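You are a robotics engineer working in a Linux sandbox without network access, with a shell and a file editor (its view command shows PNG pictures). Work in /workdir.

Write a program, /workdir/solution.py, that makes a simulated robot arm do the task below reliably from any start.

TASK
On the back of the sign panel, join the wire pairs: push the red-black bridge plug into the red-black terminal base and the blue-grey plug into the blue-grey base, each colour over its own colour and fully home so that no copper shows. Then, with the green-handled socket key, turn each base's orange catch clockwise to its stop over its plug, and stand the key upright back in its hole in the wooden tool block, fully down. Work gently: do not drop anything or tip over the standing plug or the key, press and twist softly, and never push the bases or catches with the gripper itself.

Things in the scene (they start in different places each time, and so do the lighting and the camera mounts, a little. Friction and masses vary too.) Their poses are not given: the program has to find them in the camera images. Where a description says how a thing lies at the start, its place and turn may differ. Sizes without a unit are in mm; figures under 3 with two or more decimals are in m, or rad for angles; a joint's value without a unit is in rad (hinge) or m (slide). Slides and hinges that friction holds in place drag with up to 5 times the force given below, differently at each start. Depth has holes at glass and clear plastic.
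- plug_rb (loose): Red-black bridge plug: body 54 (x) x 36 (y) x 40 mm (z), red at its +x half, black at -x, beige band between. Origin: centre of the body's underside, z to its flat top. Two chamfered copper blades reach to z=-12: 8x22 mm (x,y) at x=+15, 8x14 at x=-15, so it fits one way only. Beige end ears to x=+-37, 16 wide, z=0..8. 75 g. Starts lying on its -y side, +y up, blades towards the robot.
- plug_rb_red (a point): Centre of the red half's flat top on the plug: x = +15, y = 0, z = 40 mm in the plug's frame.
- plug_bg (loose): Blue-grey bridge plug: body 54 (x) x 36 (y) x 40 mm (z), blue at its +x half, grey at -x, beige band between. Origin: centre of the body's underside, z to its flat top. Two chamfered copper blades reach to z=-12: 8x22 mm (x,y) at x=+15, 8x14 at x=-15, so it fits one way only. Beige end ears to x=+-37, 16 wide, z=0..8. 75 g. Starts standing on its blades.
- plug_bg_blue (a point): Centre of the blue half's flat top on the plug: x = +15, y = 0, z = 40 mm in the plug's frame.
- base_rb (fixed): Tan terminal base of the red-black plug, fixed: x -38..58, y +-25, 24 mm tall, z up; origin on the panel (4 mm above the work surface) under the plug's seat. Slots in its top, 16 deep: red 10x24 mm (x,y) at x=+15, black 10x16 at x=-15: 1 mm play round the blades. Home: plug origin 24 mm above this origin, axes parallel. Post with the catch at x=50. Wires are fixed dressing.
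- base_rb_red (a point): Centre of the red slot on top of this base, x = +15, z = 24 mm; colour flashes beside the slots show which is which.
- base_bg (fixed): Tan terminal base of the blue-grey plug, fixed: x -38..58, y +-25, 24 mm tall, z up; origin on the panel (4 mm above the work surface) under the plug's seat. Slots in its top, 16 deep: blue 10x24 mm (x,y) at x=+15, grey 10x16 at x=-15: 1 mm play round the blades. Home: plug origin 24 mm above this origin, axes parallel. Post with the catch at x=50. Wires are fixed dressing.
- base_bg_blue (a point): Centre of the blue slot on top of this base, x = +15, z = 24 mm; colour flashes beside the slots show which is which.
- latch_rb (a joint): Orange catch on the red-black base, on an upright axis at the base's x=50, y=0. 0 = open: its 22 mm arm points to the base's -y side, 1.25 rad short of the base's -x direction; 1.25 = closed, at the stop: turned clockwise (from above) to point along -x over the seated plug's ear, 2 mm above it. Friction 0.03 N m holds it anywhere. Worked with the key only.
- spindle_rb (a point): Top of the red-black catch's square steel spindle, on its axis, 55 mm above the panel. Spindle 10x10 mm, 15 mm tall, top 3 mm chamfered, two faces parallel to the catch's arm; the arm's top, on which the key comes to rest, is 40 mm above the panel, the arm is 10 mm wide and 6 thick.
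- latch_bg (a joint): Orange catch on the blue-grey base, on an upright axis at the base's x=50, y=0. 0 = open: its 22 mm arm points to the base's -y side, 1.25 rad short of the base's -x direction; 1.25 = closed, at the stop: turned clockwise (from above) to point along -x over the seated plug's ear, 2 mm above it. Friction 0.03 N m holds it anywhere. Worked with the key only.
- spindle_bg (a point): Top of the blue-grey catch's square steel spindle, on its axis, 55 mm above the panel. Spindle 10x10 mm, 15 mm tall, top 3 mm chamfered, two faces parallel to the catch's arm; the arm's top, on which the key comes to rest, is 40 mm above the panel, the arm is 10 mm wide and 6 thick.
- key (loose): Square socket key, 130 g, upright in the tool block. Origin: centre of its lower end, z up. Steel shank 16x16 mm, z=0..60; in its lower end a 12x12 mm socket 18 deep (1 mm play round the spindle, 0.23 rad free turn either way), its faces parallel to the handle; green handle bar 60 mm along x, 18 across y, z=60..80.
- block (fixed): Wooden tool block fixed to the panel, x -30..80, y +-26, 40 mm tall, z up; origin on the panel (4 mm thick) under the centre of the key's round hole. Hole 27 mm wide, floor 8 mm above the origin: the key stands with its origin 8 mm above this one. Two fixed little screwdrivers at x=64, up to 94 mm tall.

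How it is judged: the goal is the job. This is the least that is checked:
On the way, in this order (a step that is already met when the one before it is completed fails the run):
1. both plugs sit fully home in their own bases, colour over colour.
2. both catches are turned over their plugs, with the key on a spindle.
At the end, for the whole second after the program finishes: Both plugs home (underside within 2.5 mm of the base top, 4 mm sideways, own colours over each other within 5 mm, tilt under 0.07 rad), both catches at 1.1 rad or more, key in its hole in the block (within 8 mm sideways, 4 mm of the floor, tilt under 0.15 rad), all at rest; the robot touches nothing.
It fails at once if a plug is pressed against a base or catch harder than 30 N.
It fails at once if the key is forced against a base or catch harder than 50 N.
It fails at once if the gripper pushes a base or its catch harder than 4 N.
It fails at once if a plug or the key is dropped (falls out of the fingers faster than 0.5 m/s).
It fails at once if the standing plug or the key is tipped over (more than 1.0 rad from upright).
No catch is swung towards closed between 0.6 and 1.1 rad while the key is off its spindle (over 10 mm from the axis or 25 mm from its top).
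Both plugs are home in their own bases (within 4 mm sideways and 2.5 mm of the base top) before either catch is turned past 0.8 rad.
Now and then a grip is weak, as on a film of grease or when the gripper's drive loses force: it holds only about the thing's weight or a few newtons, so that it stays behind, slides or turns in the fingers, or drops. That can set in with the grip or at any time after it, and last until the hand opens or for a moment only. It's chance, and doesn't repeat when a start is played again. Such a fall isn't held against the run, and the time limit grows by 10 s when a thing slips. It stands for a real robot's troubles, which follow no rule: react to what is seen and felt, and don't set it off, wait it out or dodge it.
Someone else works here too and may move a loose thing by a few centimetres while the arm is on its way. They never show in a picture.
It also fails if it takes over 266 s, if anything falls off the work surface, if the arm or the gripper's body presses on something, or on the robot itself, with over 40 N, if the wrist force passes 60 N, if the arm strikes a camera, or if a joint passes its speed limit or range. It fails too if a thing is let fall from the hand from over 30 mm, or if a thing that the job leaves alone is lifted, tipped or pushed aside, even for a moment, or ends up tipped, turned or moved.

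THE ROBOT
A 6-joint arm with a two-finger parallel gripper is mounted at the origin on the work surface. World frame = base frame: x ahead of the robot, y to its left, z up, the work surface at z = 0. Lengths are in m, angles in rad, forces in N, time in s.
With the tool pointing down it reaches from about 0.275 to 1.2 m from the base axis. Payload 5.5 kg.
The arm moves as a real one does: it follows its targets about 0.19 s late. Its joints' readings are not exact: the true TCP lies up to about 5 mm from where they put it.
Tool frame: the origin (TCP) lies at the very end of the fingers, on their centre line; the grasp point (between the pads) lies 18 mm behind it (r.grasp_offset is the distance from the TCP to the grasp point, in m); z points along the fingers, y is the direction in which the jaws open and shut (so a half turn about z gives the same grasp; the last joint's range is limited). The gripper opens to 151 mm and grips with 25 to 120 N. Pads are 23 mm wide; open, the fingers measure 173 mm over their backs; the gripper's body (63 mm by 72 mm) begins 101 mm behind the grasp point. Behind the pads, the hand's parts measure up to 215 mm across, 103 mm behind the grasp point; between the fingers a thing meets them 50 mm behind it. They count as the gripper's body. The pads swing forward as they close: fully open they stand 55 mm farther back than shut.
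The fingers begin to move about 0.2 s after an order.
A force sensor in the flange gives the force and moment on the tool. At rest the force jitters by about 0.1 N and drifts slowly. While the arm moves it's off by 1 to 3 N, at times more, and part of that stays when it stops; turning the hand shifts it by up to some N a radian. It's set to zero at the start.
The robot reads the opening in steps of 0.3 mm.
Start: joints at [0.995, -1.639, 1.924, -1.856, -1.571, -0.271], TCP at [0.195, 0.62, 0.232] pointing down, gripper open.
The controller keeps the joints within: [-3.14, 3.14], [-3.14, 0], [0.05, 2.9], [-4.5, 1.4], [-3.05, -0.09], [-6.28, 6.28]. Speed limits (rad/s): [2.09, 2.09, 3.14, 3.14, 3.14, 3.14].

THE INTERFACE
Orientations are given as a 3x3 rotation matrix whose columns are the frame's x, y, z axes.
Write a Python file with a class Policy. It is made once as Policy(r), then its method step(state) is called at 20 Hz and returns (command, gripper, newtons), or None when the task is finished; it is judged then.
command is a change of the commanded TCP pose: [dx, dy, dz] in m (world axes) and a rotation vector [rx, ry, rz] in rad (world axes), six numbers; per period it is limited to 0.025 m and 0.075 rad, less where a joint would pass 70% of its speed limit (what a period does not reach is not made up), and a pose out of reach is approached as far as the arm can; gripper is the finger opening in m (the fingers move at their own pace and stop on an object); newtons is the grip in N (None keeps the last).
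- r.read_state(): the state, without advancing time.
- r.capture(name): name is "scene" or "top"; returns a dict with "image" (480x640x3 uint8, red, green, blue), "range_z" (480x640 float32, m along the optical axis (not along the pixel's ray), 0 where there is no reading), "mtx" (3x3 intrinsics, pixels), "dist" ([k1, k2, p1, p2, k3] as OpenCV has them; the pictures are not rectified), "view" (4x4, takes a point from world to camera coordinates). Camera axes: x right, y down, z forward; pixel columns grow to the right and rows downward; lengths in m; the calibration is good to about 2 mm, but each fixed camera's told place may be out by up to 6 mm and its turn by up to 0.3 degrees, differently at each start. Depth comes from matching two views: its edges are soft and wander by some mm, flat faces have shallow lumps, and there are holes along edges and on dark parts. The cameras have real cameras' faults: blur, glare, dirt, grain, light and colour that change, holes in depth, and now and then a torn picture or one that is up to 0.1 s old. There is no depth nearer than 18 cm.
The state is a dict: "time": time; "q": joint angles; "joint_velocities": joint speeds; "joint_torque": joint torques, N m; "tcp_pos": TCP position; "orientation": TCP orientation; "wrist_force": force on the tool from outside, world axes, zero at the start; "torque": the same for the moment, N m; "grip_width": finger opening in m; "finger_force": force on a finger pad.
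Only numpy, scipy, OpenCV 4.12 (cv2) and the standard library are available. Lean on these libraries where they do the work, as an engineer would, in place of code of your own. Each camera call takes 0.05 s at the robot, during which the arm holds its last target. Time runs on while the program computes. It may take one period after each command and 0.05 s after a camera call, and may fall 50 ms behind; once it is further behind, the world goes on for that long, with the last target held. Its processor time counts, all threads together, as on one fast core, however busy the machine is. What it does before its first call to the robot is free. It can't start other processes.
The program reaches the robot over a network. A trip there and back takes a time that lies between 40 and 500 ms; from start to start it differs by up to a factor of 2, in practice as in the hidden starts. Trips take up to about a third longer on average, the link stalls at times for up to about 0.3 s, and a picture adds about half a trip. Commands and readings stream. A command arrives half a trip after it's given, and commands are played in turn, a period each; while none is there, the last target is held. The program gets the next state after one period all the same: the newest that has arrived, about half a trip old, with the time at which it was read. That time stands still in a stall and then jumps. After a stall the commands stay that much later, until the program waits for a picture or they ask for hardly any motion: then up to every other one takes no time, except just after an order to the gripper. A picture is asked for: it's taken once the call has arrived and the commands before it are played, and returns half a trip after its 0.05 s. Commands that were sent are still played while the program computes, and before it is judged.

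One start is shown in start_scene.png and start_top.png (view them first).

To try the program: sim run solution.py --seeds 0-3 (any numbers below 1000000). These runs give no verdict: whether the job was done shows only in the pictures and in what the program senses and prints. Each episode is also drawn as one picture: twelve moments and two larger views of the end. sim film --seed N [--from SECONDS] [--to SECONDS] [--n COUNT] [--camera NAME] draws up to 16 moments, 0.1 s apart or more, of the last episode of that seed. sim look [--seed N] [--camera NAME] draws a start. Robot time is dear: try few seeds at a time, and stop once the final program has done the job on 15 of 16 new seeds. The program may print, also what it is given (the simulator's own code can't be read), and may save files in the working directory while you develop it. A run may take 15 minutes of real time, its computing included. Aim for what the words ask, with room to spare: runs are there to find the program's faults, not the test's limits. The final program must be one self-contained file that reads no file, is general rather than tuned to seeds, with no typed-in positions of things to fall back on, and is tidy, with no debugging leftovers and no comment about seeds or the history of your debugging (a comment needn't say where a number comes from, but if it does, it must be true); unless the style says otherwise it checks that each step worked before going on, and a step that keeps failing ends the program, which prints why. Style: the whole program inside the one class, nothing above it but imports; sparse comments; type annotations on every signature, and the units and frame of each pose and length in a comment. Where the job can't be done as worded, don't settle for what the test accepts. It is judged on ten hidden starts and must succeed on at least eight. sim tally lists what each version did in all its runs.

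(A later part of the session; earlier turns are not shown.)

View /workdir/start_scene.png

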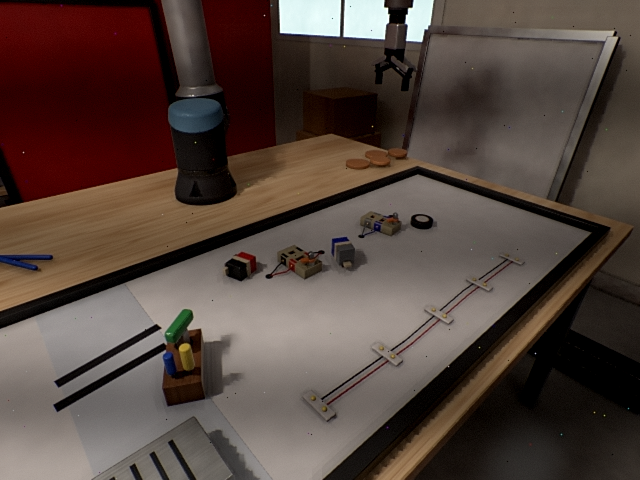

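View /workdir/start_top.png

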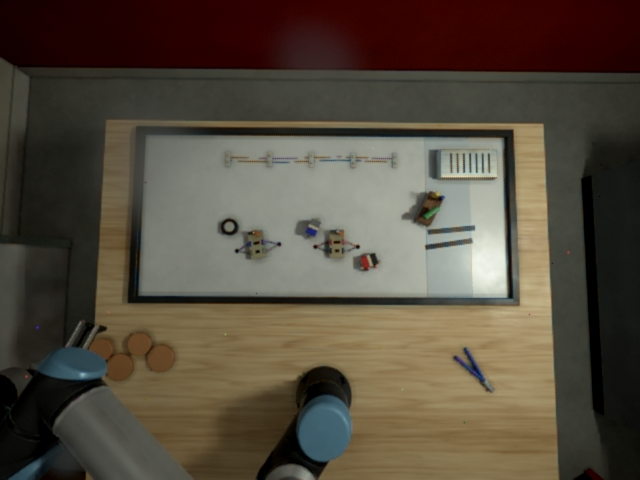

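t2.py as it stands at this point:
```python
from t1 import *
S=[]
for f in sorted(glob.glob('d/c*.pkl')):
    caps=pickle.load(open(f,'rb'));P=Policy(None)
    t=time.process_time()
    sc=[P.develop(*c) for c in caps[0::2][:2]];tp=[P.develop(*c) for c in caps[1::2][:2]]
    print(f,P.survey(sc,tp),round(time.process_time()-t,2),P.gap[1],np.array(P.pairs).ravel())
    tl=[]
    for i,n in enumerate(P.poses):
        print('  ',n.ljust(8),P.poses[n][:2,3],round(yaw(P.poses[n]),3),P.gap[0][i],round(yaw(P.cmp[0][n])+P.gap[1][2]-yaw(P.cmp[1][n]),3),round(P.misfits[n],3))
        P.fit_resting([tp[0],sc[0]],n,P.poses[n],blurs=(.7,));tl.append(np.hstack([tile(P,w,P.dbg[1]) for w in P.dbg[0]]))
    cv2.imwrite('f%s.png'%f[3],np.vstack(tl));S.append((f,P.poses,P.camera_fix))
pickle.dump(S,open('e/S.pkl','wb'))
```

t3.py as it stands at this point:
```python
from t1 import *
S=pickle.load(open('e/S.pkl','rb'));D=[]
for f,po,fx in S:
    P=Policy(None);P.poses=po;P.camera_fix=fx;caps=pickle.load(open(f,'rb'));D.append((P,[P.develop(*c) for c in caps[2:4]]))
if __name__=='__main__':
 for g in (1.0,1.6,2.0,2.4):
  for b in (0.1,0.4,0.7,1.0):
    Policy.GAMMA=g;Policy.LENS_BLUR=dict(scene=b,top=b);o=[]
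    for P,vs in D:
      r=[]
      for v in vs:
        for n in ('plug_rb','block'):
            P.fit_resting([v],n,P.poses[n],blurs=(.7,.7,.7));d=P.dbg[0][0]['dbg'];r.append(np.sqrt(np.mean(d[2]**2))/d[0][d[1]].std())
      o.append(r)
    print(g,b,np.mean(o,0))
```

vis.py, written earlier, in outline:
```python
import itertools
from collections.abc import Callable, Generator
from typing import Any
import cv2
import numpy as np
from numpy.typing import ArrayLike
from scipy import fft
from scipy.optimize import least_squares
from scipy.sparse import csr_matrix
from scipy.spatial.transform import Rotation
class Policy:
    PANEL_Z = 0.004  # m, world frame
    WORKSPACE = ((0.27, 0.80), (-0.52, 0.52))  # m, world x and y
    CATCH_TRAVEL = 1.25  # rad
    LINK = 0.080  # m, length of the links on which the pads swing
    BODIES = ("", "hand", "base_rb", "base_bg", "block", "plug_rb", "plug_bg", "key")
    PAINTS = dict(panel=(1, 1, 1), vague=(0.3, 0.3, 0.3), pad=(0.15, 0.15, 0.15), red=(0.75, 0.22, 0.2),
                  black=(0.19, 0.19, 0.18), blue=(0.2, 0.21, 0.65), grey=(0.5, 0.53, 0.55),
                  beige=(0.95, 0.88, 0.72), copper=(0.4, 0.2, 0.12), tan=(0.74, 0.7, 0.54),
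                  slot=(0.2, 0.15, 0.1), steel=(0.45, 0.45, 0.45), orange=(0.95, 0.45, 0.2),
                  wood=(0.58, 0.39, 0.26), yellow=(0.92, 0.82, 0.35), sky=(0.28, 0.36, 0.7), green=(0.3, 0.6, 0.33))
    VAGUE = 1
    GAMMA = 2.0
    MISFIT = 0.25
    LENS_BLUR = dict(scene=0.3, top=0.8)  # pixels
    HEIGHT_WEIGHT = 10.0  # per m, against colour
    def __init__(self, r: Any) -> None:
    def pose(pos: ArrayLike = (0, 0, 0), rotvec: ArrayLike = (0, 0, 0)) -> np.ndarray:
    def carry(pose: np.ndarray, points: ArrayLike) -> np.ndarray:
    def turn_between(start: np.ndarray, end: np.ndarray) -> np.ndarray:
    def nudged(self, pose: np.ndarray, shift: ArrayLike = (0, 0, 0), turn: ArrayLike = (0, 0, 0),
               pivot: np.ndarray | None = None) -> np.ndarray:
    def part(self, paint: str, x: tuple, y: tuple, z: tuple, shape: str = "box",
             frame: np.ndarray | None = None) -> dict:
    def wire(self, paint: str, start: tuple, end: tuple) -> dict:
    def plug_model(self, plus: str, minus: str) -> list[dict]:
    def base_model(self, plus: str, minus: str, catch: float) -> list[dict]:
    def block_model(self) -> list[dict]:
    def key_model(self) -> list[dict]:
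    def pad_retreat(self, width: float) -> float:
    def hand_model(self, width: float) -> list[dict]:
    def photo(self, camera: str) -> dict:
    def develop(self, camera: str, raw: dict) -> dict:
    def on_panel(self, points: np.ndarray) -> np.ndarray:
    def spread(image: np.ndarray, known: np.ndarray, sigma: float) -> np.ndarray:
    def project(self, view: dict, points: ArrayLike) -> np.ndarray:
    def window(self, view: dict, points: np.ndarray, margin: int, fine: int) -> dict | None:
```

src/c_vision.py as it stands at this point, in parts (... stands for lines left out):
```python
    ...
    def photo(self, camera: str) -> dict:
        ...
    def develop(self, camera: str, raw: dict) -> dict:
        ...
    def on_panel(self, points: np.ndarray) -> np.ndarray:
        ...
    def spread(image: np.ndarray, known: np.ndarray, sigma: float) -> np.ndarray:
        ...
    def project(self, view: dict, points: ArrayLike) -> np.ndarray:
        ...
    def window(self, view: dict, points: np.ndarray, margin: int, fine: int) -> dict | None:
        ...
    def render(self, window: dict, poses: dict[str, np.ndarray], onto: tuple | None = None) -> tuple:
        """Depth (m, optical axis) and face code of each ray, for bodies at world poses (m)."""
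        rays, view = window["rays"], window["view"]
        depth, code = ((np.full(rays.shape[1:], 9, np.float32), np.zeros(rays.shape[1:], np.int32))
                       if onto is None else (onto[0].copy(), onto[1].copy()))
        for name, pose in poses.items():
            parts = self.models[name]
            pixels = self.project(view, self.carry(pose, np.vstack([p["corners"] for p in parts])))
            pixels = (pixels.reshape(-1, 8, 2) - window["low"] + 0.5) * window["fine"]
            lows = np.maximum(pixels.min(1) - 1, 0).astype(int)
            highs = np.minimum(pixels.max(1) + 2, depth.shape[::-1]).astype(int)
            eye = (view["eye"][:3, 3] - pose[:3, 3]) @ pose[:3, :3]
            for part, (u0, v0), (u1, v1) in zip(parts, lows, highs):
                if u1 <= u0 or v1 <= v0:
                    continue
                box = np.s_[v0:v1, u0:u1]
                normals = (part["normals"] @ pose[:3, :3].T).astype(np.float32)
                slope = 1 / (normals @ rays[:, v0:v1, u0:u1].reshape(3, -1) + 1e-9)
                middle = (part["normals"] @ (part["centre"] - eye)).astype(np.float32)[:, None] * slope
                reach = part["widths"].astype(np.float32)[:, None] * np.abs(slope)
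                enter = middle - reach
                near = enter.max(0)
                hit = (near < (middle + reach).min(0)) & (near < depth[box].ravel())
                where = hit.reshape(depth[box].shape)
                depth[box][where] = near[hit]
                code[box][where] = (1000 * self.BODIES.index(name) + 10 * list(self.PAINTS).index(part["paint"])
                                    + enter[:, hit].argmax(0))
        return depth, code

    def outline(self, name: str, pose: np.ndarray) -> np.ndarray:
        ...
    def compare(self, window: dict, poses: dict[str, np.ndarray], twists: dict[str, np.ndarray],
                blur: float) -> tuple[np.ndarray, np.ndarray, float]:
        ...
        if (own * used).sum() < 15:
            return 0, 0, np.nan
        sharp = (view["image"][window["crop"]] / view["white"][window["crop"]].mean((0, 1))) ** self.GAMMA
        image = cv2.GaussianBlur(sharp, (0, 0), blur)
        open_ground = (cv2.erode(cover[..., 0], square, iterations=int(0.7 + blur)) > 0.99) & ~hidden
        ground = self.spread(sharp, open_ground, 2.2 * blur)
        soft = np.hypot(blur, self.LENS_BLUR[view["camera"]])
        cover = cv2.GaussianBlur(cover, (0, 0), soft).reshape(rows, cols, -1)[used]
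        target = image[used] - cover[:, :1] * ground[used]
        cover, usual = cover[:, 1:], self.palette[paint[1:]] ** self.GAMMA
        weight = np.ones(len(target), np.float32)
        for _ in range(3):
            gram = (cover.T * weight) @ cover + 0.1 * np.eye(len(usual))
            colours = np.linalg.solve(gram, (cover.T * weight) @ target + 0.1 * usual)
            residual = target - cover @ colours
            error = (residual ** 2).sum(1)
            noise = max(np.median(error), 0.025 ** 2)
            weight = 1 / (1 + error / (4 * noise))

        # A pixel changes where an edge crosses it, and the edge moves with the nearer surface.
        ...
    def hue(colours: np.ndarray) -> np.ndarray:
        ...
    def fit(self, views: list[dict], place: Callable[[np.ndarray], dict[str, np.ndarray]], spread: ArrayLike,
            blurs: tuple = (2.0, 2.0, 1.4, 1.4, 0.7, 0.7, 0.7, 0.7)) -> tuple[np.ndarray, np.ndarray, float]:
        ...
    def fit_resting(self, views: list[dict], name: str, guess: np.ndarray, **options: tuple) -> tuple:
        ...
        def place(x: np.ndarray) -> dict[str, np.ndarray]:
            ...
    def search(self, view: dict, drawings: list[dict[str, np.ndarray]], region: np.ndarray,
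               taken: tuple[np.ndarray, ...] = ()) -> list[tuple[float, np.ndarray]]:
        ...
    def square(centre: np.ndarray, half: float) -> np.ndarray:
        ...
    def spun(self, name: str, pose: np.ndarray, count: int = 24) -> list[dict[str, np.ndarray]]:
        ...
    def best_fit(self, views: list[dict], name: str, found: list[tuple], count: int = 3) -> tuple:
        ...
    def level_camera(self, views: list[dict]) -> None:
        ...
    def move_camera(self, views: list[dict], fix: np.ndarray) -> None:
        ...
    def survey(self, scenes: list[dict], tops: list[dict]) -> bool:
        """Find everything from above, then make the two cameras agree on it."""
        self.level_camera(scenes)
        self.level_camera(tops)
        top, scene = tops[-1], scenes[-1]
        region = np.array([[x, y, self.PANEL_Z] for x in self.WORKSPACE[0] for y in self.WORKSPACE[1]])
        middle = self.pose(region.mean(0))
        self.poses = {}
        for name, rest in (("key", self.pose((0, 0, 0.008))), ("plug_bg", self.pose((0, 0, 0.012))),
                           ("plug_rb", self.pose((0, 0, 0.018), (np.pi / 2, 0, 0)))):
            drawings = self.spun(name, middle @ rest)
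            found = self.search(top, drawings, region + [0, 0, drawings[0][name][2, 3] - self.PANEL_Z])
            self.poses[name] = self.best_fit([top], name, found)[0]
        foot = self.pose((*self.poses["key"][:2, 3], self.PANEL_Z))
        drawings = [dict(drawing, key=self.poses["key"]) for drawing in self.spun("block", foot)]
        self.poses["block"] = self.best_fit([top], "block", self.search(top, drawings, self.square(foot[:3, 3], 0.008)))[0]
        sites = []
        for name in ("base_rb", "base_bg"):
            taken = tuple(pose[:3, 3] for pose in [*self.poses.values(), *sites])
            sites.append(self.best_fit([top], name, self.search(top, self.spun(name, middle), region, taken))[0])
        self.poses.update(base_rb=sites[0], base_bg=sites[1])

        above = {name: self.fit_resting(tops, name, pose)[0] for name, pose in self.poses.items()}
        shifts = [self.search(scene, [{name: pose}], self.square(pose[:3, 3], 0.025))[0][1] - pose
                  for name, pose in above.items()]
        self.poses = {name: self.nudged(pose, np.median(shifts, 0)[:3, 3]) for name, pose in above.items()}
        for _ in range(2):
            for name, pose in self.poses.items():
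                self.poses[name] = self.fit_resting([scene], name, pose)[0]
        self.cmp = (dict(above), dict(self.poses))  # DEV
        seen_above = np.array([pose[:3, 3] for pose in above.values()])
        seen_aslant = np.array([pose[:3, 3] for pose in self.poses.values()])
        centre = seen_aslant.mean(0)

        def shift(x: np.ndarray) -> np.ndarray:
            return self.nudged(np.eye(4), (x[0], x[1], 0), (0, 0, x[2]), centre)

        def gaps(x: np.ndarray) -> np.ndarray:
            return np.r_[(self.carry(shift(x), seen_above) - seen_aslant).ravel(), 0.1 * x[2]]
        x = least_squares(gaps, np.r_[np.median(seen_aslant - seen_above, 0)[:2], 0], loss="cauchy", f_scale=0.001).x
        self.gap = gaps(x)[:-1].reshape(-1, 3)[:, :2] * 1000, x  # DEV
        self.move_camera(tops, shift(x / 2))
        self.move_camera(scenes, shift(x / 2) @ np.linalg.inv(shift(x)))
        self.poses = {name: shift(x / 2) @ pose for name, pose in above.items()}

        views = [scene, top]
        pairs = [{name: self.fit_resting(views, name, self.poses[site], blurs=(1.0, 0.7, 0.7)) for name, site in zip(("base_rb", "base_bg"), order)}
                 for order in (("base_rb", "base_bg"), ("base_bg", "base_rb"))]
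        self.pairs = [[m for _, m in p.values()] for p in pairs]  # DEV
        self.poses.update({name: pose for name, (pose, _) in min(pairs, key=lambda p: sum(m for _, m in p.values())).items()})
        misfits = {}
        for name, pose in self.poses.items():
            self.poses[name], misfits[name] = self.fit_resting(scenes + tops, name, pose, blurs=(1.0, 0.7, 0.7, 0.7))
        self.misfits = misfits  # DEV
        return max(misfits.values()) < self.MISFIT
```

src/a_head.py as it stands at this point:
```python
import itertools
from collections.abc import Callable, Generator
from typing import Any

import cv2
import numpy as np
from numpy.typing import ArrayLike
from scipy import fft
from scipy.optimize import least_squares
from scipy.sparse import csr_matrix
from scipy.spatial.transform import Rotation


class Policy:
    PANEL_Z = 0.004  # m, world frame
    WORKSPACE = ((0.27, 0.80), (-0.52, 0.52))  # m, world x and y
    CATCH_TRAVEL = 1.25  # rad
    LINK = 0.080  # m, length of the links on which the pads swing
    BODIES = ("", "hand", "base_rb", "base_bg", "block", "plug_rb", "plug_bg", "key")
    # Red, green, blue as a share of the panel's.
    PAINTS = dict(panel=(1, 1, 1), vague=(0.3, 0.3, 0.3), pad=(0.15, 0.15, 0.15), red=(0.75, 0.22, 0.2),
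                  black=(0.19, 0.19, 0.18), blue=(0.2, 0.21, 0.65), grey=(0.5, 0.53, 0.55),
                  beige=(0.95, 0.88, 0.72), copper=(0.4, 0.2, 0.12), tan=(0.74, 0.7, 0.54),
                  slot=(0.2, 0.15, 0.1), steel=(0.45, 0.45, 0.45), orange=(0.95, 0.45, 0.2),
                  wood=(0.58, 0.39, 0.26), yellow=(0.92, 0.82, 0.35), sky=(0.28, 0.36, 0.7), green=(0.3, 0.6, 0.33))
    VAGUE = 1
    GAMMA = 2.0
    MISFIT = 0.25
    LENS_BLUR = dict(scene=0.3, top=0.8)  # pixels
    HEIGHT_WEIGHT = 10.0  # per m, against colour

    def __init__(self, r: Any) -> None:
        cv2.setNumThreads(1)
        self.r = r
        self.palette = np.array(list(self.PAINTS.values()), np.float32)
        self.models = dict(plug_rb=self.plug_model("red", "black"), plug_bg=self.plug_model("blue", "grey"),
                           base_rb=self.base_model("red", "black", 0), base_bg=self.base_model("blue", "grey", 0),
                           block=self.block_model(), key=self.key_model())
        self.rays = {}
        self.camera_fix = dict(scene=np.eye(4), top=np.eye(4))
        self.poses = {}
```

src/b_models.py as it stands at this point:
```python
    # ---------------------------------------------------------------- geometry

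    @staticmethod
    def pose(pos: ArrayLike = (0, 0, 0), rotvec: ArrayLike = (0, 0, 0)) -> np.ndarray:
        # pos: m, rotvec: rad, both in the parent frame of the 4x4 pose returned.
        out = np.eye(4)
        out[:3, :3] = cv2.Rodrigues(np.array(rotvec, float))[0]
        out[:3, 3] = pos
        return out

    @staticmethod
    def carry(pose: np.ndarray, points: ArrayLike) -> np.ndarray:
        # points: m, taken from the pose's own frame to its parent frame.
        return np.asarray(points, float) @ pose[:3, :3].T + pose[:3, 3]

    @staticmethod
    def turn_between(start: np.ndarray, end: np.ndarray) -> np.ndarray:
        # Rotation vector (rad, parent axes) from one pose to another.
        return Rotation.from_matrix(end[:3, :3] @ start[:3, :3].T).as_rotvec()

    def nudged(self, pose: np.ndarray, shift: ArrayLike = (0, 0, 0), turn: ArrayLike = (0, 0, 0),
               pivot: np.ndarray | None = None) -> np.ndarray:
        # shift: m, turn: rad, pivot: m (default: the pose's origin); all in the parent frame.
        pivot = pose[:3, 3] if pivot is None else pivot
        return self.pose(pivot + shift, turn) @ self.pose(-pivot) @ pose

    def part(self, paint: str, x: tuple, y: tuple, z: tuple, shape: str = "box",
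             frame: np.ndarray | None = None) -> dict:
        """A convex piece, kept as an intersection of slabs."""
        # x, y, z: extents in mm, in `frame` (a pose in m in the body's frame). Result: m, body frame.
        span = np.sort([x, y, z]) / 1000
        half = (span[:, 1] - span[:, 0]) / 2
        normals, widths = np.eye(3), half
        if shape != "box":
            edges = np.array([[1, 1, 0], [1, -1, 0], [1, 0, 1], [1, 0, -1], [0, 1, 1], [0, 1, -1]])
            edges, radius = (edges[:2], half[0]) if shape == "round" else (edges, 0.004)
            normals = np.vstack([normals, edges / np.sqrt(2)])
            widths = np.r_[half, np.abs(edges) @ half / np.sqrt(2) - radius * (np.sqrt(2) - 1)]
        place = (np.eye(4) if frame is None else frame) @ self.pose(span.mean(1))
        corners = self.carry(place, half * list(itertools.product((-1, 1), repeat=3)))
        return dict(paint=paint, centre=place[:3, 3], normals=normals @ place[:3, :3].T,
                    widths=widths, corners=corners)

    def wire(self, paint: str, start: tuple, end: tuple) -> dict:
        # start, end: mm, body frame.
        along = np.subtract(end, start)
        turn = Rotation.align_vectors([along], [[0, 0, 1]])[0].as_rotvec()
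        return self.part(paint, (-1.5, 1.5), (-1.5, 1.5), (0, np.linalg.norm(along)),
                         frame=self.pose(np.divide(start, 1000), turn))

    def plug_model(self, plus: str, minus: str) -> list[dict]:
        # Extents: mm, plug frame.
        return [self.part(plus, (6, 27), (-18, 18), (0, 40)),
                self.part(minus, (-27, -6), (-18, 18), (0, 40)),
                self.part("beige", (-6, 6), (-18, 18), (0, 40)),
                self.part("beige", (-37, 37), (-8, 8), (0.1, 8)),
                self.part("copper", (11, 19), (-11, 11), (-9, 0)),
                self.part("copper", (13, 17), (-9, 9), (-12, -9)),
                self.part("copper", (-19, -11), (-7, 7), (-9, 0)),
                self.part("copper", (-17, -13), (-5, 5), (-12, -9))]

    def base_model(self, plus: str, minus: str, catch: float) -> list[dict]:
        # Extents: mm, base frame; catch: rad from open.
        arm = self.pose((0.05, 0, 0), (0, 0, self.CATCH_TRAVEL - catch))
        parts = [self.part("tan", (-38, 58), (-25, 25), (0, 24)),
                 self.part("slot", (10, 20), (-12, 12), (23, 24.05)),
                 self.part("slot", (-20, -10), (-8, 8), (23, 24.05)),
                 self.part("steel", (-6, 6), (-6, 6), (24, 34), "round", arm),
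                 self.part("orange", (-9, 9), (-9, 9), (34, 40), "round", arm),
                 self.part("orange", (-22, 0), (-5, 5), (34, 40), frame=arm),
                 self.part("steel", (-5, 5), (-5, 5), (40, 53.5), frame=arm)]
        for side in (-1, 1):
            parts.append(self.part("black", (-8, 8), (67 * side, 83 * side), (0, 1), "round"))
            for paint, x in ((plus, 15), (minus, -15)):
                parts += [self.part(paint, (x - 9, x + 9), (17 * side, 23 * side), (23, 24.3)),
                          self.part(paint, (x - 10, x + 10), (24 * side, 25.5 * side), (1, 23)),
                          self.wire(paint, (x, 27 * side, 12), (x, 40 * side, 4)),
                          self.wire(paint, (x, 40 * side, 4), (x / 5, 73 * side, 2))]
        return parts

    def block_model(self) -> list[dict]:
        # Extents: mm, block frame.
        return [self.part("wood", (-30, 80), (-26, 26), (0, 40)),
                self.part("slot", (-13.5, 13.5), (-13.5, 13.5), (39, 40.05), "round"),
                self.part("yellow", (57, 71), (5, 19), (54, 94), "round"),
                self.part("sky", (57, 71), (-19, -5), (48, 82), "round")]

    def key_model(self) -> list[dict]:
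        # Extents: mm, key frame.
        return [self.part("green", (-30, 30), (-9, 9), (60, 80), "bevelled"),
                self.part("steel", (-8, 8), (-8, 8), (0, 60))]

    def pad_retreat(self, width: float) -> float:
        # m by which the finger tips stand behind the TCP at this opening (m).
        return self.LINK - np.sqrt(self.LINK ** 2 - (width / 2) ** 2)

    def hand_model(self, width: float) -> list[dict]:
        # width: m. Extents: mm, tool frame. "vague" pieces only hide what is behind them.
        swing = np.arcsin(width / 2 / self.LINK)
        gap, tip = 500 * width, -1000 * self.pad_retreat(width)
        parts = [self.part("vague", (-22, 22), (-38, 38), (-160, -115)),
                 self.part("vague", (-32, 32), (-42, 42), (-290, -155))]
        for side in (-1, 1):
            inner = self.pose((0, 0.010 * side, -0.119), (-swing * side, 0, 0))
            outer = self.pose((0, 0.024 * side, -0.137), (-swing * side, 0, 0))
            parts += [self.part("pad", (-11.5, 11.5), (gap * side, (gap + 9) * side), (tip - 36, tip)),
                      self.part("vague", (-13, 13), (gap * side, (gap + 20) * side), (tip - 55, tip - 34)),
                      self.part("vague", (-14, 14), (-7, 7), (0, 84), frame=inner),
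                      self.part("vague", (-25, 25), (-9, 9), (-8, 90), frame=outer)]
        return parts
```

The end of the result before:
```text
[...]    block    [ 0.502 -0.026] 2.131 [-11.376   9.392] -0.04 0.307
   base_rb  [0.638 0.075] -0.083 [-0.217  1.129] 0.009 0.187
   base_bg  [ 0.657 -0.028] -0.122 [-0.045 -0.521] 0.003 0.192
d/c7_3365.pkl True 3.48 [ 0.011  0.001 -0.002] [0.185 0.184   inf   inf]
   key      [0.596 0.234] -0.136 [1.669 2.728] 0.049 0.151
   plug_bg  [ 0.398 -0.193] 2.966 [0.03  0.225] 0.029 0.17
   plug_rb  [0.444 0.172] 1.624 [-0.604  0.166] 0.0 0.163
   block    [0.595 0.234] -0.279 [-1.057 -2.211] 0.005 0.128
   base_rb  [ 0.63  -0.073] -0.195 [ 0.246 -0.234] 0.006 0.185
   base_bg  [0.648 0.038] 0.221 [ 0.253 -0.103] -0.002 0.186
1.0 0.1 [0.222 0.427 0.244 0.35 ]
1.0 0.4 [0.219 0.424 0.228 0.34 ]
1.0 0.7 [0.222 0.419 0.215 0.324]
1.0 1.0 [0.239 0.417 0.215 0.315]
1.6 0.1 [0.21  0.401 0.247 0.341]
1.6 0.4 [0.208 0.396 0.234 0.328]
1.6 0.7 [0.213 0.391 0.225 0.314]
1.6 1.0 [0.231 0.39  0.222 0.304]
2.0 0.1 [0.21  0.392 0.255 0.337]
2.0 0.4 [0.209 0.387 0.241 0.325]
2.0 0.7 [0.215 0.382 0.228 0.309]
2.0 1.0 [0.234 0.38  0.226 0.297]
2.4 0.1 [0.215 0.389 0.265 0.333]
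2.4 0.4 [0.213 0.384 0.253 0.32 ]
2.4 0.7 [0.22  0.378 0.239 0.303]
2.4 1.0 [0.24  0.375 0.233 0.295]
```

```bash
cd /workdir; python3 - <<'E'
s=open('src/c_vision.py').read()
a=s.index('        for name, rest in (("key"');b=s.index('        sites = []')
s=s[:a]+'''        rest = self.pose((0, 0, 0.008))
        drawings = [dict(drawing, key=drawing["block"] @ rest) for drawing in self.spun("block", middle)]
        block = self.search(top, drawings, region)[0][1]
        drawings = [dict(drawing, block=block) for drawing in self.spun("key", block @ rest)[:12]]
        self.poses["key"] = self.search(top, drawings, self.square((block @ rest)[:3, 3], 0.008))[0][1]
        self.poses["block"] = self.fit_resting([top], "block", block)[0]
        for name, rest in (("plug_bg", self.pose((0, 0, 0.012))),
                           ("plug_rb", self.pose((0, 0, 0.018), (np.pi / 2, 0, 0)))):
            found = self.search(top, self.spun(name, middle @ rest), region + rest[:3, 3])
            self.poses[name] = self.best_fit([top], name, found)[0]
'''+s[b:]
a=s.index('        views = [scene, top]');b=s.index('        misfits = {}')
s=s[:a]+'''        choices = []
        for _ in range(2):
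            self.poses.update(base_rb=self.poses["base_bg"], base_bg=self.poses["base_rb"])
            misfit = sum(self.fit_resting([scene, top], name, self.poses[name], blurs=(1.0, 0.7))[1]
                         for name in ("base_rb", "base_bg"))
            choices.append((misfit, dict(self.poses)))
        self.pairs = [c[0] for c in choices]  # DEV
        self.poses = min(choices, key=lambda item: item[0])[1]
'''+s[b:]
open('src/c_vision.py','w').write(s)
E
sed -i 's/GAMMA = 2.0/GAMMA = 1.6/;s/scene=0.3, top=0.8/scene=0.45, top=0.9/' src/a_head.py
cat src/a_head.py src/b_models.py src/c_vision.py > vis.py; python3 t2.py
```

View /workdir/f4.png

```text
d/c0_871.pkl True 4.26 [-0.002 -0.003  0.003] [0.422 0.364]
   key      [0.438 0.346] -0.273 [-6.592  0.839] 0.252 0.202
   block    [0.452 0.339] -0.474 [-3.843 -6.788] 0.03 0.174
   plug_bg  [ 0.44  -0.135] 1.379 [-1.15   0.172] 0.021 0.178
   plug_rb  [0.563 0.239] 1.883 [0.436 0.554] 0.011 0.159
   base_rb  [0.566 0.005] -0.335 [ 0.021 -0.811] -0.0 0.189
   base_bg  [ 0.556 -0.117] 0.155 [ 0.993 -0.626] -0.002 0.173
d/c1_870.pkl True 3.21 [ 0.01  -0.008  0.003] [0.42  0.341]
   key      [ 0.437 -0.394] 2.98 [-1.678  0.116] -0.048 0.215
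   block    [ 0.435 -0.392] 0.239 [ 0.445 -0.965] 0.011 0.215
   plug_bg  [0.455 0.182] 1.315 [-0.086  1.017] -0.018 0.163
   plug_rb  [ 0.45  -0.229] 1.337 [-1.944 -0.634] 0.019 0.17
   base_rb  [ 0.651 -0.06 ] 0.311 [ 0.72  -0.159] 0.006 0.168
   base_bg  [0.612 0.093] -0.065 [0.087 0.849] 0.01 0.175
d/c2_1681.pkl True 4.38 [ 0.007 -0.006  0.008] [0.432 0.362]
   key      [0.463 0.415] 0.792 [-2.813  8.023] 0.41 0.229
   block    [0.469 0.405] 0.06 [0.109 1.411] 0.011 0.134
   plug_bg  [ 0.473 -0.143] 2.843 [-0.278 -0.437] 0.021 0.177
   plug_rb  [0.429 0.036] 1.51 [-2.003  0.073] 0.01 0.164
   base_rb  [ 0.563 -0.024] -0.152 [ 0.489 -1.596] 0.006 0.18
   base_bg  [0.627 0.209] -0.322 [1.418 0.153] 0.002 0.18
d/c3_1674.pkl True 3.05 [ 0.001 -0.003  0.   ] [0.424 0.361]
   key      [ 0.531 -0.27 ] 2.526 [-2.093  1.979] -0.026 0.151
   block    [ 0.529 -0.268] -0.152 [ 0.364 -1.635] 0.009 0.168
   plug_bg  [0.441 0.111] 1.914 [0.096 1.257] -0.038 0.213
   plug_rb  [ 0.477 -0.032] 1.633 [-1.151 -0.441] 0.038 0.206
   base_rb  [0.605 0.16 ] -0.287 [0.016 0.205] 0.007 0.175
   base_bg  [ 0.631 -0.181] -0.31 [ 0.631 -0.296] -0.004 0.188
d/c4_1678.pkl True 2.88 [ 0.    -0.001 -0.004] [0.41 0.34]
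   key      [0.422 0.428] 2.247 [-9.713 14.433] 0.175 0.221
   block    [0.43 0.42] -0.495 [-0.196  3.415] 0.015 0.145
   plug_bg  [ 0.433 -0.03 ] 2.02 [-1.636 -0.369] -0.001 0.178
   plug_rb  [0.48  0.031] 1.622 [-0.151 -0.194] 0.002 0.163
   base_rb  [ 0.635 -0.084] 0.059 [ 0.472 -2.978] -0.004 0.167
   base_bg  [0.546 0.2  ] -0.236 [0.907 1.384] -0.004 0.169
d/c5_1680.pkl True 3.9 [ 0.004 -0.003  0.006] [0.423 0.359]
   key      [ 0.563 -0.238] 3.133 [-4.291 -4.892] 0.033 0.185
   block    [ 0.561 -0.236] 0.199 [ 0.114 -0.652] 0.016 0.163
   plug_bg  [0.557 0.232] 0.476 [-0.148  1.137] -0.019 0.164
   plug_rb  [ 0.452 -0.14 ] 1.523 [-1.597  0.305] 0.011 0.183
   base_rb  [0.611 0.046] -0.294 [0.255 0.058] -0.004 0.178
   base_bg  [ 0.607 -0.131] -0.221 [ 0.673 -0.185] -0.008 0.185
d/c6_3357.pkl True 3.2 [ 0.005 -0.004  0.   ] [0.437 0.371]
   key      [0.456 0.398] 1.503 [  0.035 -16.525] -0.235 0.221
   block    [0.454 0.356] 0.152 [-0.47   2.397] -0.015 0.175
   plug_bg  [ 0.517 -0.029] 0.989 [-0.465  0.247] 0.008 0.185
   plug_rb  [ 0.563 -0.113] 0.968 [-0.273 -0.501] -0.006 0.162
   base_rb  [0.638 0.075] -0.086 [0.882 0.446] 0.006 0.184
   base_bg  [ 0.656 -0.028] -0.119 [ 0.818 -1.03 ] 0.001 0.188
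d/c7_3365.pkl True 3.37 [ 0.011  0.    -0.002] [0.424 0.351]
   key      [0.596 0.234] -0.134 [1.378 2.25 ] 0.055 0.152
   block    [0.595 0.234] -0.28 [-1.374 -2.112] 0.009 0.123
   plug_bg  [ 0.398 -0.193] 2.965 [0.148 0.162] 0.025 0.158
   plug_rb  [0.443 0.172] 1.629 [-0.788  0.304] -0.009 0.149
   base_rb  [ 0.63  -0.073] -0.194 [ 0.127 -0.213] 0.006 0.176
   base_bg  [0.648 0.038] 0.222 [ 0.229 -0.229] -0.003 0.173
```

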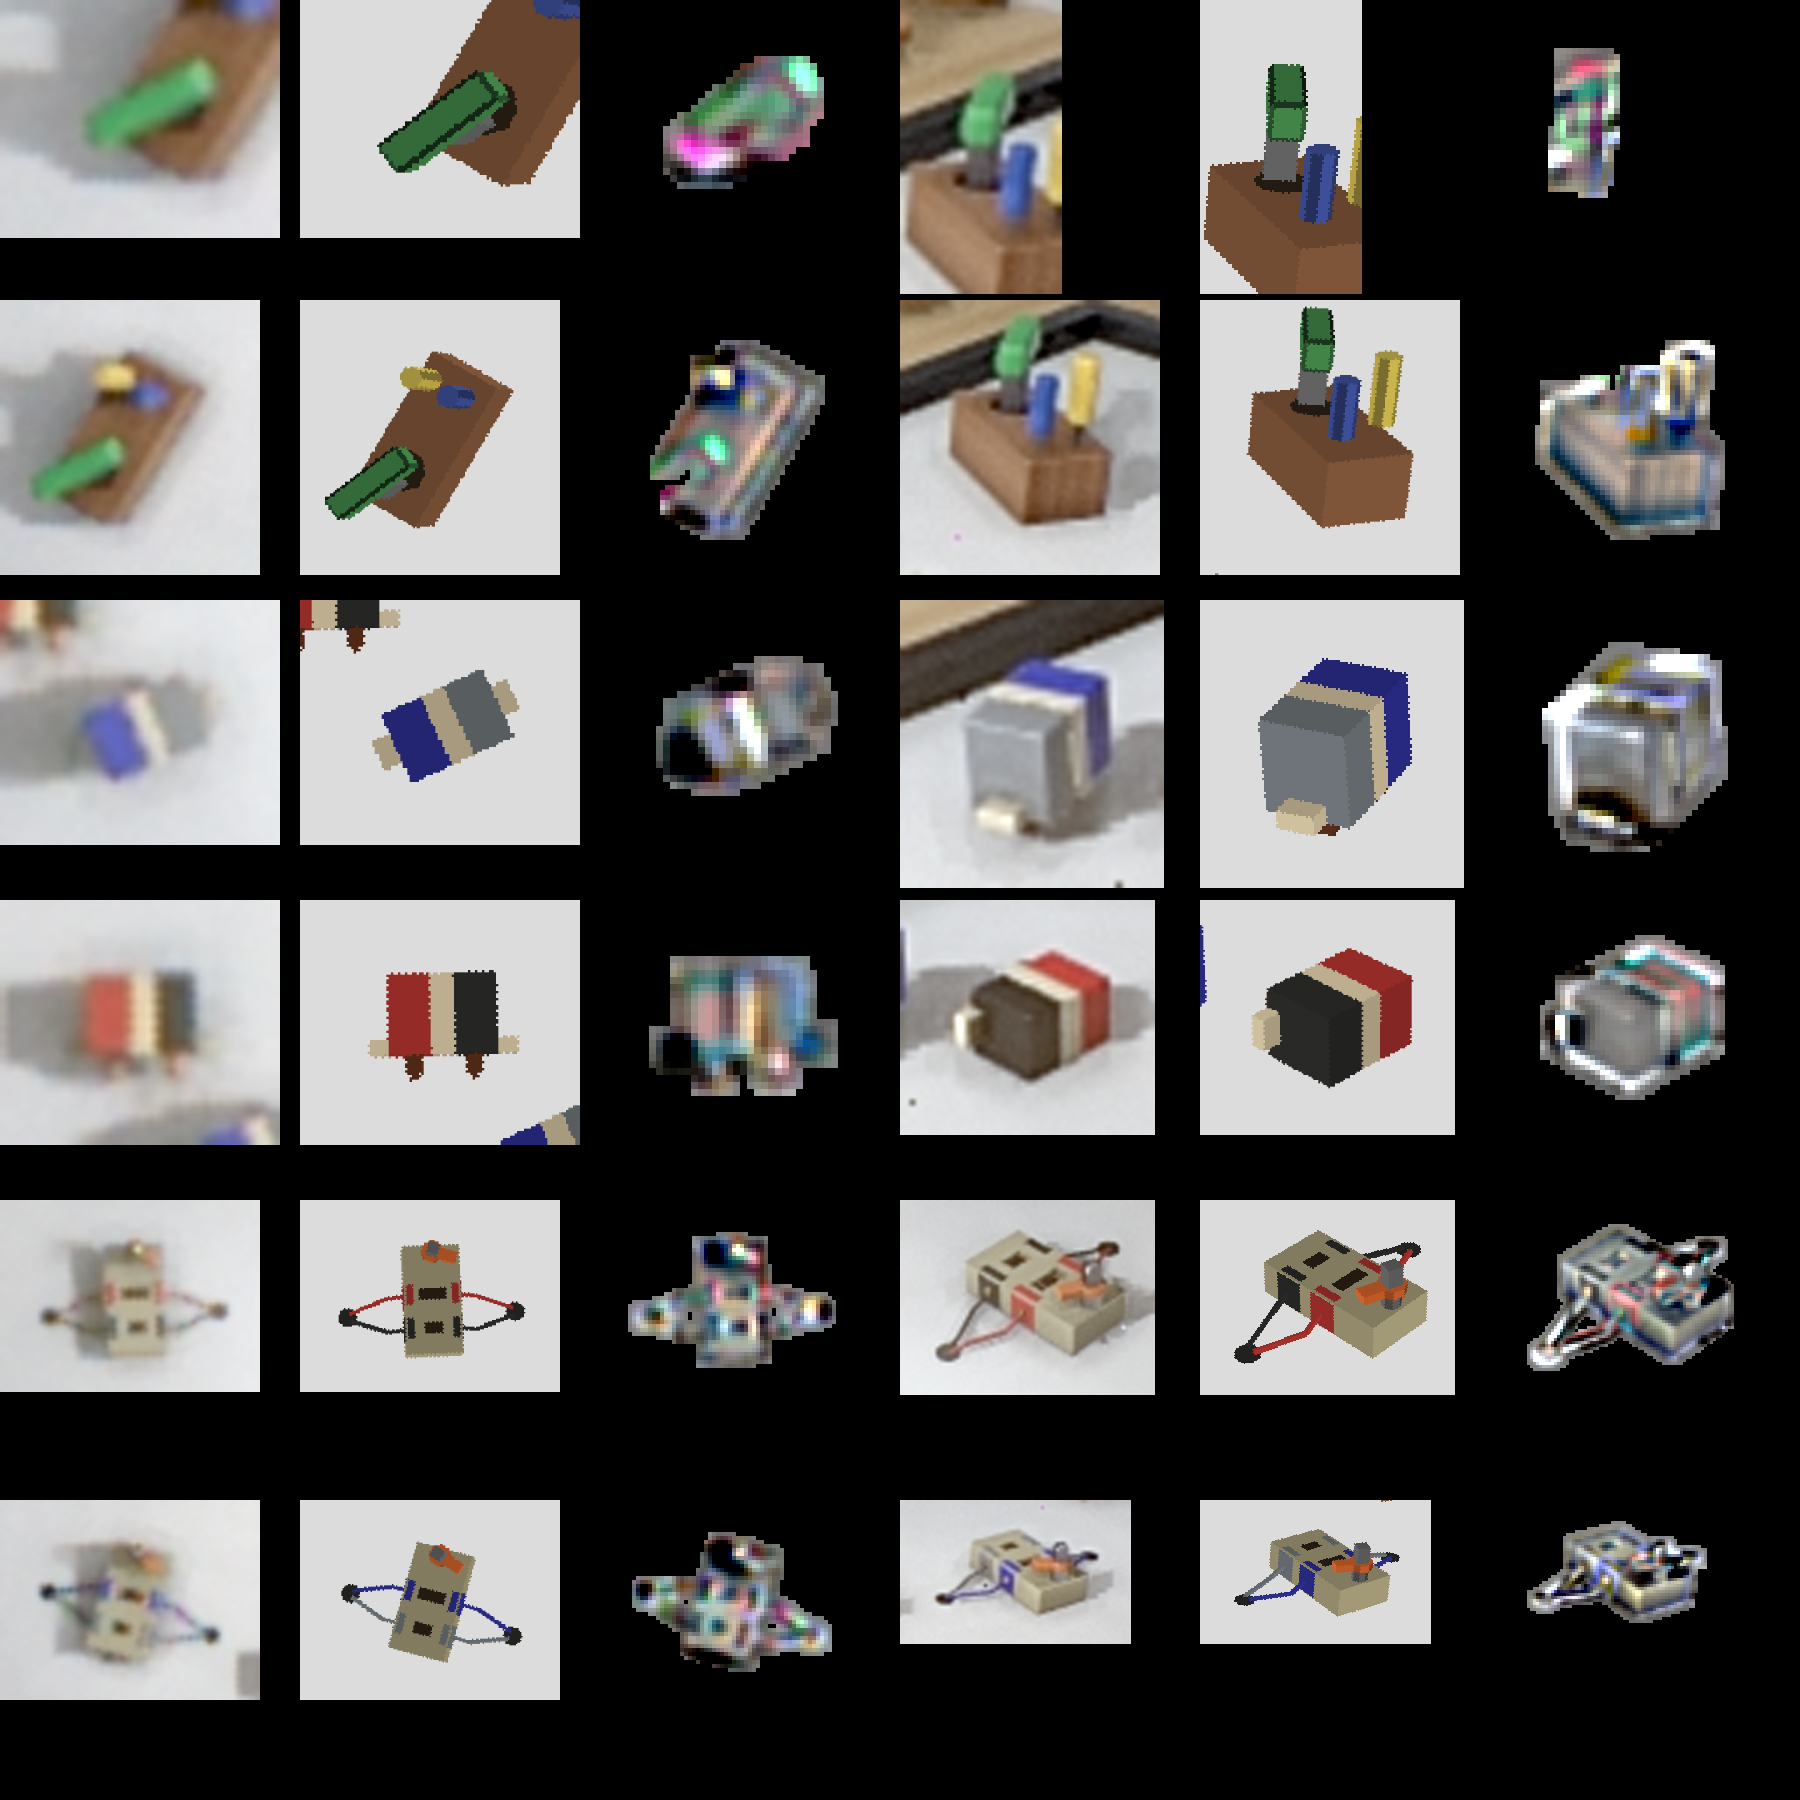

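```bash
cd /workdir; python3 - <<'E'
s=open('src/c_vision.py').read()
s=s.replace('''        block = self.search(top, drawings, region)[0][1]
''','''        block = self.search(top, drawings, region)[0][1]
        drawings = [dict(drawing, key=drawing["block"] @ rest) for drawing in self.spun("block", block)]
        block = self.search(top, drawings, self.square(block[:3, 3], 0.025))[0][1]
''')
s=s.replace("enter[:, hit].argmax(0))","enter[:3, hit].argmax(0))")
s=s.replace('''        weight = np.ones(len(target), np.float32)
''','''        # Faces of one paint share most of their colour.
        group, level = faces[1:] // 10, 0.5 + usual.mean(1)
        belief = np.linalg.inv((np.eye(len(group)) + 2 * (group == group[:, None])) * np.outer(level, level)) * self.RIDGE
        weight = np.ones(len(target), np.float32)
''').replace("0.1 * np.eye(len(usual))","belief").replace("0.1 * usual","belief @ usual")
s=s.replace('''cover = cv2.GaussianBlur(cover, (0, 0), soft).reshape(rows, cols, -1)[used]''','''cover = cv2.GaussianBlur(cover, (0, 0), soft)
        cover = (cover + self.SHARP[view["camera"]] * (cover - cv2.GaussianBlur(cover, (0, 0), 1.3))).reshape(rows, cols, -1)[used]''')
open('src/c_vision.py','w').write(s)
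s=open('src/b_models.py').read()
a=s.index('    def part(');b=s.index('    def pad_retreat')
s=s[:a]+'''    def part(self, paint: str, x: tuple, y: tuple, z: tuple, bevel: float = 0, cylinder: bool = False,
             frame: np.ndarray | None = None) -> dict:
        """A convex piece, kept as an intersection of slabs."""
        # x, y, z (extents), bevel: mm, in `frame` (a pose in m in the body's frame). Result: m, body frame.
        span = np.sort([x, y, z]) / 1000
        half = (span[:, 1] - span[:, 0]) / 2
        edges = np.array([[1, 1, 0], [1, -1, 0], [1, 0, 1], [1, 0, -1], [0, 1, 1], [0, 1, -1]]) / np.sqrt(2)
        edges, radius = (edges[:2], half[0]) if cylinder else (edges[:6 if bevel else 0], bevel / 1000)
        place = (np.eye(4) if frame is None else frame) @ self.pose(span.mean(1))
        return dict(paint=paint, centre=place[:3, 3], normals=np.vstack([np.eye(3), edges]) @ place[:3, :3].T,
                    widths=np.r_[half, np.abs(edges) @ half - radius * (np.sqrt(2) - 1)],
                    corners=self.carry(place, half * list(itertools.product((-1, 1), repeat=3))))

    def wire(self, paint: str, start: tuple, end: tuple) -> dict:
        # start, end: mm, body frame.
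        along = np.subtract(end, start)
        turn = Rotation.align_vectors([along], [[0, 0, 1]])[0].as_rotvec()
        return self.part(paint, (-G['wr'], G['wr']), (-G['wr'], G['wr']), (0, np.linalg.norm(along)),
                         frame=self.pose(np.divide(start, 1000), turn))

    def plug_model(self, plus: str, minus: str) -> list[dict]:
        # Extents: mm, plug frame.
        e=G['pe']
        return [self.part(plus, (1, 27), (-18, 18), (0, 40), G['pb']),
                self.part(minus, (-27, -1), (-18, 18), (0, 40), G['pb']),
                self.part("beige", (-G['band'], G['band']), (-18.1, 18.1), (-0.1, 40.1), G['pb']),
                self.part("beige", (-37, 37), (-8, 8), (0.1, 8), G['pb']),
                self.part("copper", (11, 19), (-11, 11), (-G['bz'], 0)),
                self.part("copper", (11+e, 19-e), (-11+e, 11-e), (-12, -G['bz'])),
                self.part("copper", (-19, -11), (-7, 7), (-G['bz'], 0)),
                self.part("copper", (-19+e, -11-e), (-7+e, 7-e), (-12, -G['bz']))]

    def base_model(self, plus: str, minus: str, catch: float) -> list[dict]:
        # Extents: mm, base frame; catch: rad from open.
        arm = self.pose((0.05, 0, 0), (0, 0, self.CATCH_TRAVEL - catch))
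        a,b,g,gr=G['post'],G['hub'],G['gy'],G['gr']
        parts = [self.part("tan", (-38, 58), (-25, 25), (0, 24), G['bb']),
                 self.part("slot", (10, 20), (-12, 12), (23, 24.05)),
                 self.part("slot", (-20, -10), (-8, 8), (23, 24.05)),
                 self.part("steel", (-a, a), (-a, a), (24, 34), cylinder=True, frame=arm),
                 self.part("orange", (-b, b), (-b, b), (34, 40), cylinder=True, frame=arm),
                 self.part("orange", (-G['al'], 0), (-5, 5), (34, 40), frame=arm),
                 self.part("steel", (-5, 5), (-5, 5), (38, 55), G['sb'], frame=arm)]
        for side in (-1, 1):
            parts.append(self.part("black", (-gr, gr), ((g-gr) * side, (g+gr) * side), (0, G['gz']), cylinder=True))
            for paint, x in ((plus, 15), (minus, -15)):
                parts += [self.part(paint, (x - G['fx'], x + G['fx']), (G['f0'] * side, G['f1'] * side), (23, 24.3)),
                          self.part(paint, (x - G['sx'], x + G['sx']), (24 * side, G['sy'] * side), (G['s0'], G['s1'])),
                          self.part("brass", (x - G['kr'], x + G['kr']), (25 * side, G['ky'] * side), (G['kz']-G['kr'], G['kz']+G['kr'])),
                          self.wire(paint, (x, 27 * side, G['w0']), (x*G['w1x']/15, G['w1y'] * side, G['w1z'])),
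                          self.wire(paint, (x*G['w1x']/15, G['w1y'] * side, G['w1z']), (x*G['w2x']/15, G['w2y'] * side, G['w2z']))]
        return parts

    def block_model(self) -> list[dict]:
        # Extents: mm, block frame.
        r,y,h=G['dr'],G['dy'],G['hr']
        return [self.part("wood", (-30, 80), (-26, 26), (0, 40), G['kb']),
                self.part("slot", (-h, h), (-h, h), (39, 40.05), cylinder=True),
                self.part("yellow", (64-r, 64+r), (y-r, y+r), (G['y0'], G['y1']), cylinder=True),
                self.part("sky", (64-r, 64+r), (-y-r, -y+r), (G['b0'], G['b1']), cylinder=True)]

    def key_model(self) -> list[dict]:
        # Extents: mm, key frame.
        return [self.part("green", (-30, 30), (-9, 9), (60, 80), G['hb']),
                self.part("steel", (-8, 8), (-8, 8), (0, 60), G['shb'])]

'''+s[b:]
open('src/b_models.py','w').write(s)
s=open('src/a_head.py').read()
s=s.replace("    VAGUE = 1","    VAGUE = 1\n    RIDGE = 1.0\n    SHARP = dict(scene=0.0, top=0.0)").replace("slot=","brass=(0.8, 0.62, 0.35), slot=")
s=s.replace("\n\nclass Policy","G=dict(wr=1.5,pe=2,pb=2,band=6,bz=9,post=6,hub=9,gy=75,gr=8,bb=1.5,al=22,sb=3,gz=1,fx=9,f0=17,f1=23,sx=10,sy=25.5,s0=1,s1=23,kr=2.5,ky=28,kz=13,w0=12,w1x=15,w1y=40,w1z=4,w2x=3,w2y=73,w2z=2,dr=7,dy=12,hr=13.5,kb=1.5,y0=54,y1=94,b0=48,b1=82,hb=5,shb=1)\n\nclass Policy")
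open('src/a_head.py','w').write(s)
E
cat src/a_head.py src/b_models.py src/c_vision.py > vis.py; python3 t2.py | grep -E "key|pkl|block"
cat > t4.py <<'E'
from t3 import *
import vis,multiprocessing as mp
G=vis.G
def cost(a):
    g,names,opt=a;G.update(g)
    for k,v in opt.items(): setattr(Policy,k,v)
    M=Policy(None).models;o=[]
    for P,vs in D:
        P.models=M
        for n in names:
            P.fit_resting(vs[:1],n,P.poses[n],blurs=(.7,.7));d=P.dbg[0][0]['dbg'];o.append(np.log(np.minimum((d[2]**2).sum(1),.16).sum()))
    return np.mean(o)
for P,vs in D:
    for k in range(2):
        for n in P.poses: P.poses[n]=P.fit_resting(vs[:1],n,P.poses[n],blurs=(1,.7,.7))[0]
pool=mp.Pool(4);g=dict(G);opt={}
def optics():
    global opt
    c=[dict(GAMMA=ga,LENS_BLUR=dict(scene=b,top=.9),SHARP=dict(scene=s,top=0)) for ga in (1,1.6,2.2) for b in (.3,.5,.7) for s in (0,.3,.6)]
    r=pool.map(cost,[(g,['plug_rb','base_bg','block'],o) for o in c]);print(np.reshape(r,(3,9)));opt=c[np.argmin(r)];print(opt)
optics()
for rep in range(2):
  for names,keys in ((['plug_rb','plug_bg'],'pb band pe bz'),(['base_rb','base_bg'],'gy gr wr bb w1y w1z w1x w0 w2x w2y w2z post hub al sb gz fx f0 f1 sx sy s0 s1 kr ky kz'),(['block'],'dr dy hr kb y0 y1 b0 b1'),(['key'],'hb shb')):
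    for k in keys.split():
        st=(2 if k in 'w1y w2y y0 b0 b1 w1x w2x'.split() else .3 if k=='wr' else .8)/(1+rep)
        c=[max(g[k]+i*st,.05) for i in (-2,-1,1,2,0)];r=pool.map(cost,[(dict(g,**{k:v}),names,opt) for v in c]);g[k]=round(c[np.argmin(r)],2)
    print(names,min(r))
  print(g);optics()
E
time python3 t4.py
```

```text
d/c0_871.pkl True 3.57 [-0.002 -0.003 -0.001] [0.422 0.357]
   key      [0.448 0.345] -0.287 [-7.522  3.951] 0.172 0.183
   block    [0.452 0.339] -0.468 [-0.377 -2.053] 0.003 0.185
d/c1_870.pkl True 3.33 [ 0.009 -0.007 -0.001] [0.419 0.341]
   key      [ 0.437 -0.393] 2.971 [ 0.306 -0.586] -0.038 0.209
   block    [ 0.435 -0.393] 0.25 [-1.865 -0.695] 0.018 0.215
d/c2_1681.pkl True 2.65 [ 0.007 -0.006  0.007] [0.422 0.352]
   key      [0.464 0.412] 0.385 [-1.31   9.724] -0.191 0.187
   block    [0.468 0.404] 0.067 [0.263 2.159] 0.003 0.138
d/c3_1674.pkl True 5.21 [ 0.001 -0.003  0.   ] [0.438 0.367]
   key      [ 0.53  -0.269] 2.561 [-2.972  0.109] 0.002 0.173
   block    [ 0.529 -0.269] -0.154 [ 0.055 -1.237] 0.008 0.175
d/c4_1678.pkl True 4.61 [ 0.    -0.001 -0.001] [0.409 0.334]
   key      [0.429 0.423] 2.035 [0.263 4.437] 0.01 0.16
   block    [0.43 0.42] -0.491 [-0.786  3.899] 0.005 0.148
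d/c5_1680.pkl True 5.58 [ 0.004 -0.002  0.007] [0.435 0.362]
   key      [ 0.562 -0.236] 3.136 [-0.647 -2.74 ] 0.029 0.187
   block    [ 0.561 -0.236] 0.2 [ 0.478 -0.502] 0.013 0.167
d/c6_3357.pkl True 5.4 [ 0.005 -0.004 -0.002] [0.454 0.371]
   key      [0.452 0.358] 2.809 [-1.104  4.079] 0.032 0.137
   block    [0.454 0.356] 0.147 [-0.012  2.785] -0.03 0.173
d/c7_3365.pkl True 5.36 [ 0.011  0.001 -0.004] [0.428 0.348]
   key      [0.595 0.234] -0.157 [ 0.187 -4.618] 0.016 0.148
   block    [0.595 0.234] -0.274 [-0.89  -0.063] -0.007 0.134
[[3.046 3.092 3.186 3.045 3.051 3.107 3.081 3.044 3.051]
 [3.29  3.343 3.451 3.291 3.303 3.367 3.328 3.296 3.313]
 [3.442 3.491 3.601 3.446 3.456 3.521 3.482 3.454 3.471]]
{'GAMMA': 1, 'LENS_BLUR': {'scene': 0.7, 'top': 0.9}, 'SHARP': {'scene': 0.3, 'top': 0}}
['plug_rb', 'plug_bg'] 2.3217223905732842
['base_rb', 'base_bg'] 3.302444824913467
['block'] 3.2289979098685837
['key'] 2.0459846463436415
{'wr': 1.2, 'pe': 2.8, 'pb': 2.8, 'band': 7.6, 'bz': 9.8, 'post': 7.6, 'hub': 9.0, 'gy': 74.2, 'gr': 8.0, 'bb': 0.05, 'al': 23.6, 'sb': 1.4, 'gz': 1.8, 'fx': 9.8, 'f0': 17.0, 'f1': 23.0, 'sx': 9.2, 'sy': 25.5, 's0': 1.0, 's1': 21.4, 'kr': 3.3, 'ky': 28.0, 'kz': 13.8, 'w0': 12.0, 'w1x': 15.0, 'w1y': 36.0, 'w1z': 4.8, 'w2x': 1.0, 'w2y': 73.0, 'w2z': 2.0, 'dr': 6.2, 'dy': 12.8, 'hr': 12.7, 'kb': 0.7, 'y0': 56.0, 'y1': 94.0, 'b0': 50.0, 'b1': 84.0, 'hb': 6.6, 'shb': 2.6}
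[[2.89  2.923 3.016 2.904 2.89  2.936 2.959 2.903 2.894]
 [3.157 3.202 3.312 3.169 3.168 3.226 3.225 3.175 3.181]
 [3.337 3.388 3.499 3.347 3.351 3.418 3.399 3.356 3.369]]
{'GAMMA': 1, 'LENS_BLUR': {'scene': 0.5, 'top': 0.9}, 'SHARP': {'scene': 0.3, 'top': 0}}
['plug_rb', 'plug_bg'] 2.232270613416037
['base_rb', 'base_bg'] 3.22343772807775
['block'] 3.2219946855660933
['key'] 1.9926279159859281
{'wr': 1.05, 'pe': 2.4, 'pb': 3.6, 'band': 8.0, 'bz': 9.8, 'post': 8.4, 'hub': 8.6, 'gy': 74.2, 'gr': 7.6, 'bb': 0.05, 'al': 23.6, 'sb': 1.4, 'gz': 2.2, 'fx': 9.4, 'f0': 17.4, 'f1': 23.4, 'sx': 9.2, 'sy': 25.5, 's0': 1.4, 's1': 20.6, 'kr': 2.9, 'ky': 28.4, 'kz': 13.8, 'w0': 11.6, 'w1x': 15.0, 'w1y': 38.0, 'w1z': 4.8, 'w2x': 0.05, 'w2y': 74.0, 'w2z': 2.0, 'dr': 6.6, 'dy': 12.8, 'hr': 13.5, 'kb': 0.3, 'y0': 56.0, 'y1': 93.6, 'b0': 51.0, 'b1': 82.0, 'hb': 7.4, 'shb': 3.4}
[[2.859 2.896 2.995 2.876 2.861 2.913 2.931 2.876 2.869]
 [3.154 3.203 3.316 3.161 3.163 3.228 3.211 3.17  3.178]
 [3.348 3.4   3.516 3.357 3.366 3.433 3.398 3.363 3.379]]
{'GAMMA': 1, 'LENS_BLUR': {'scene': 0.3, 'top': 0.9}, 'SHARP': {'scene': 0, 'top': 0}}

real	1m39.828s
user	4m15.005s
sys	0m0.867s
```

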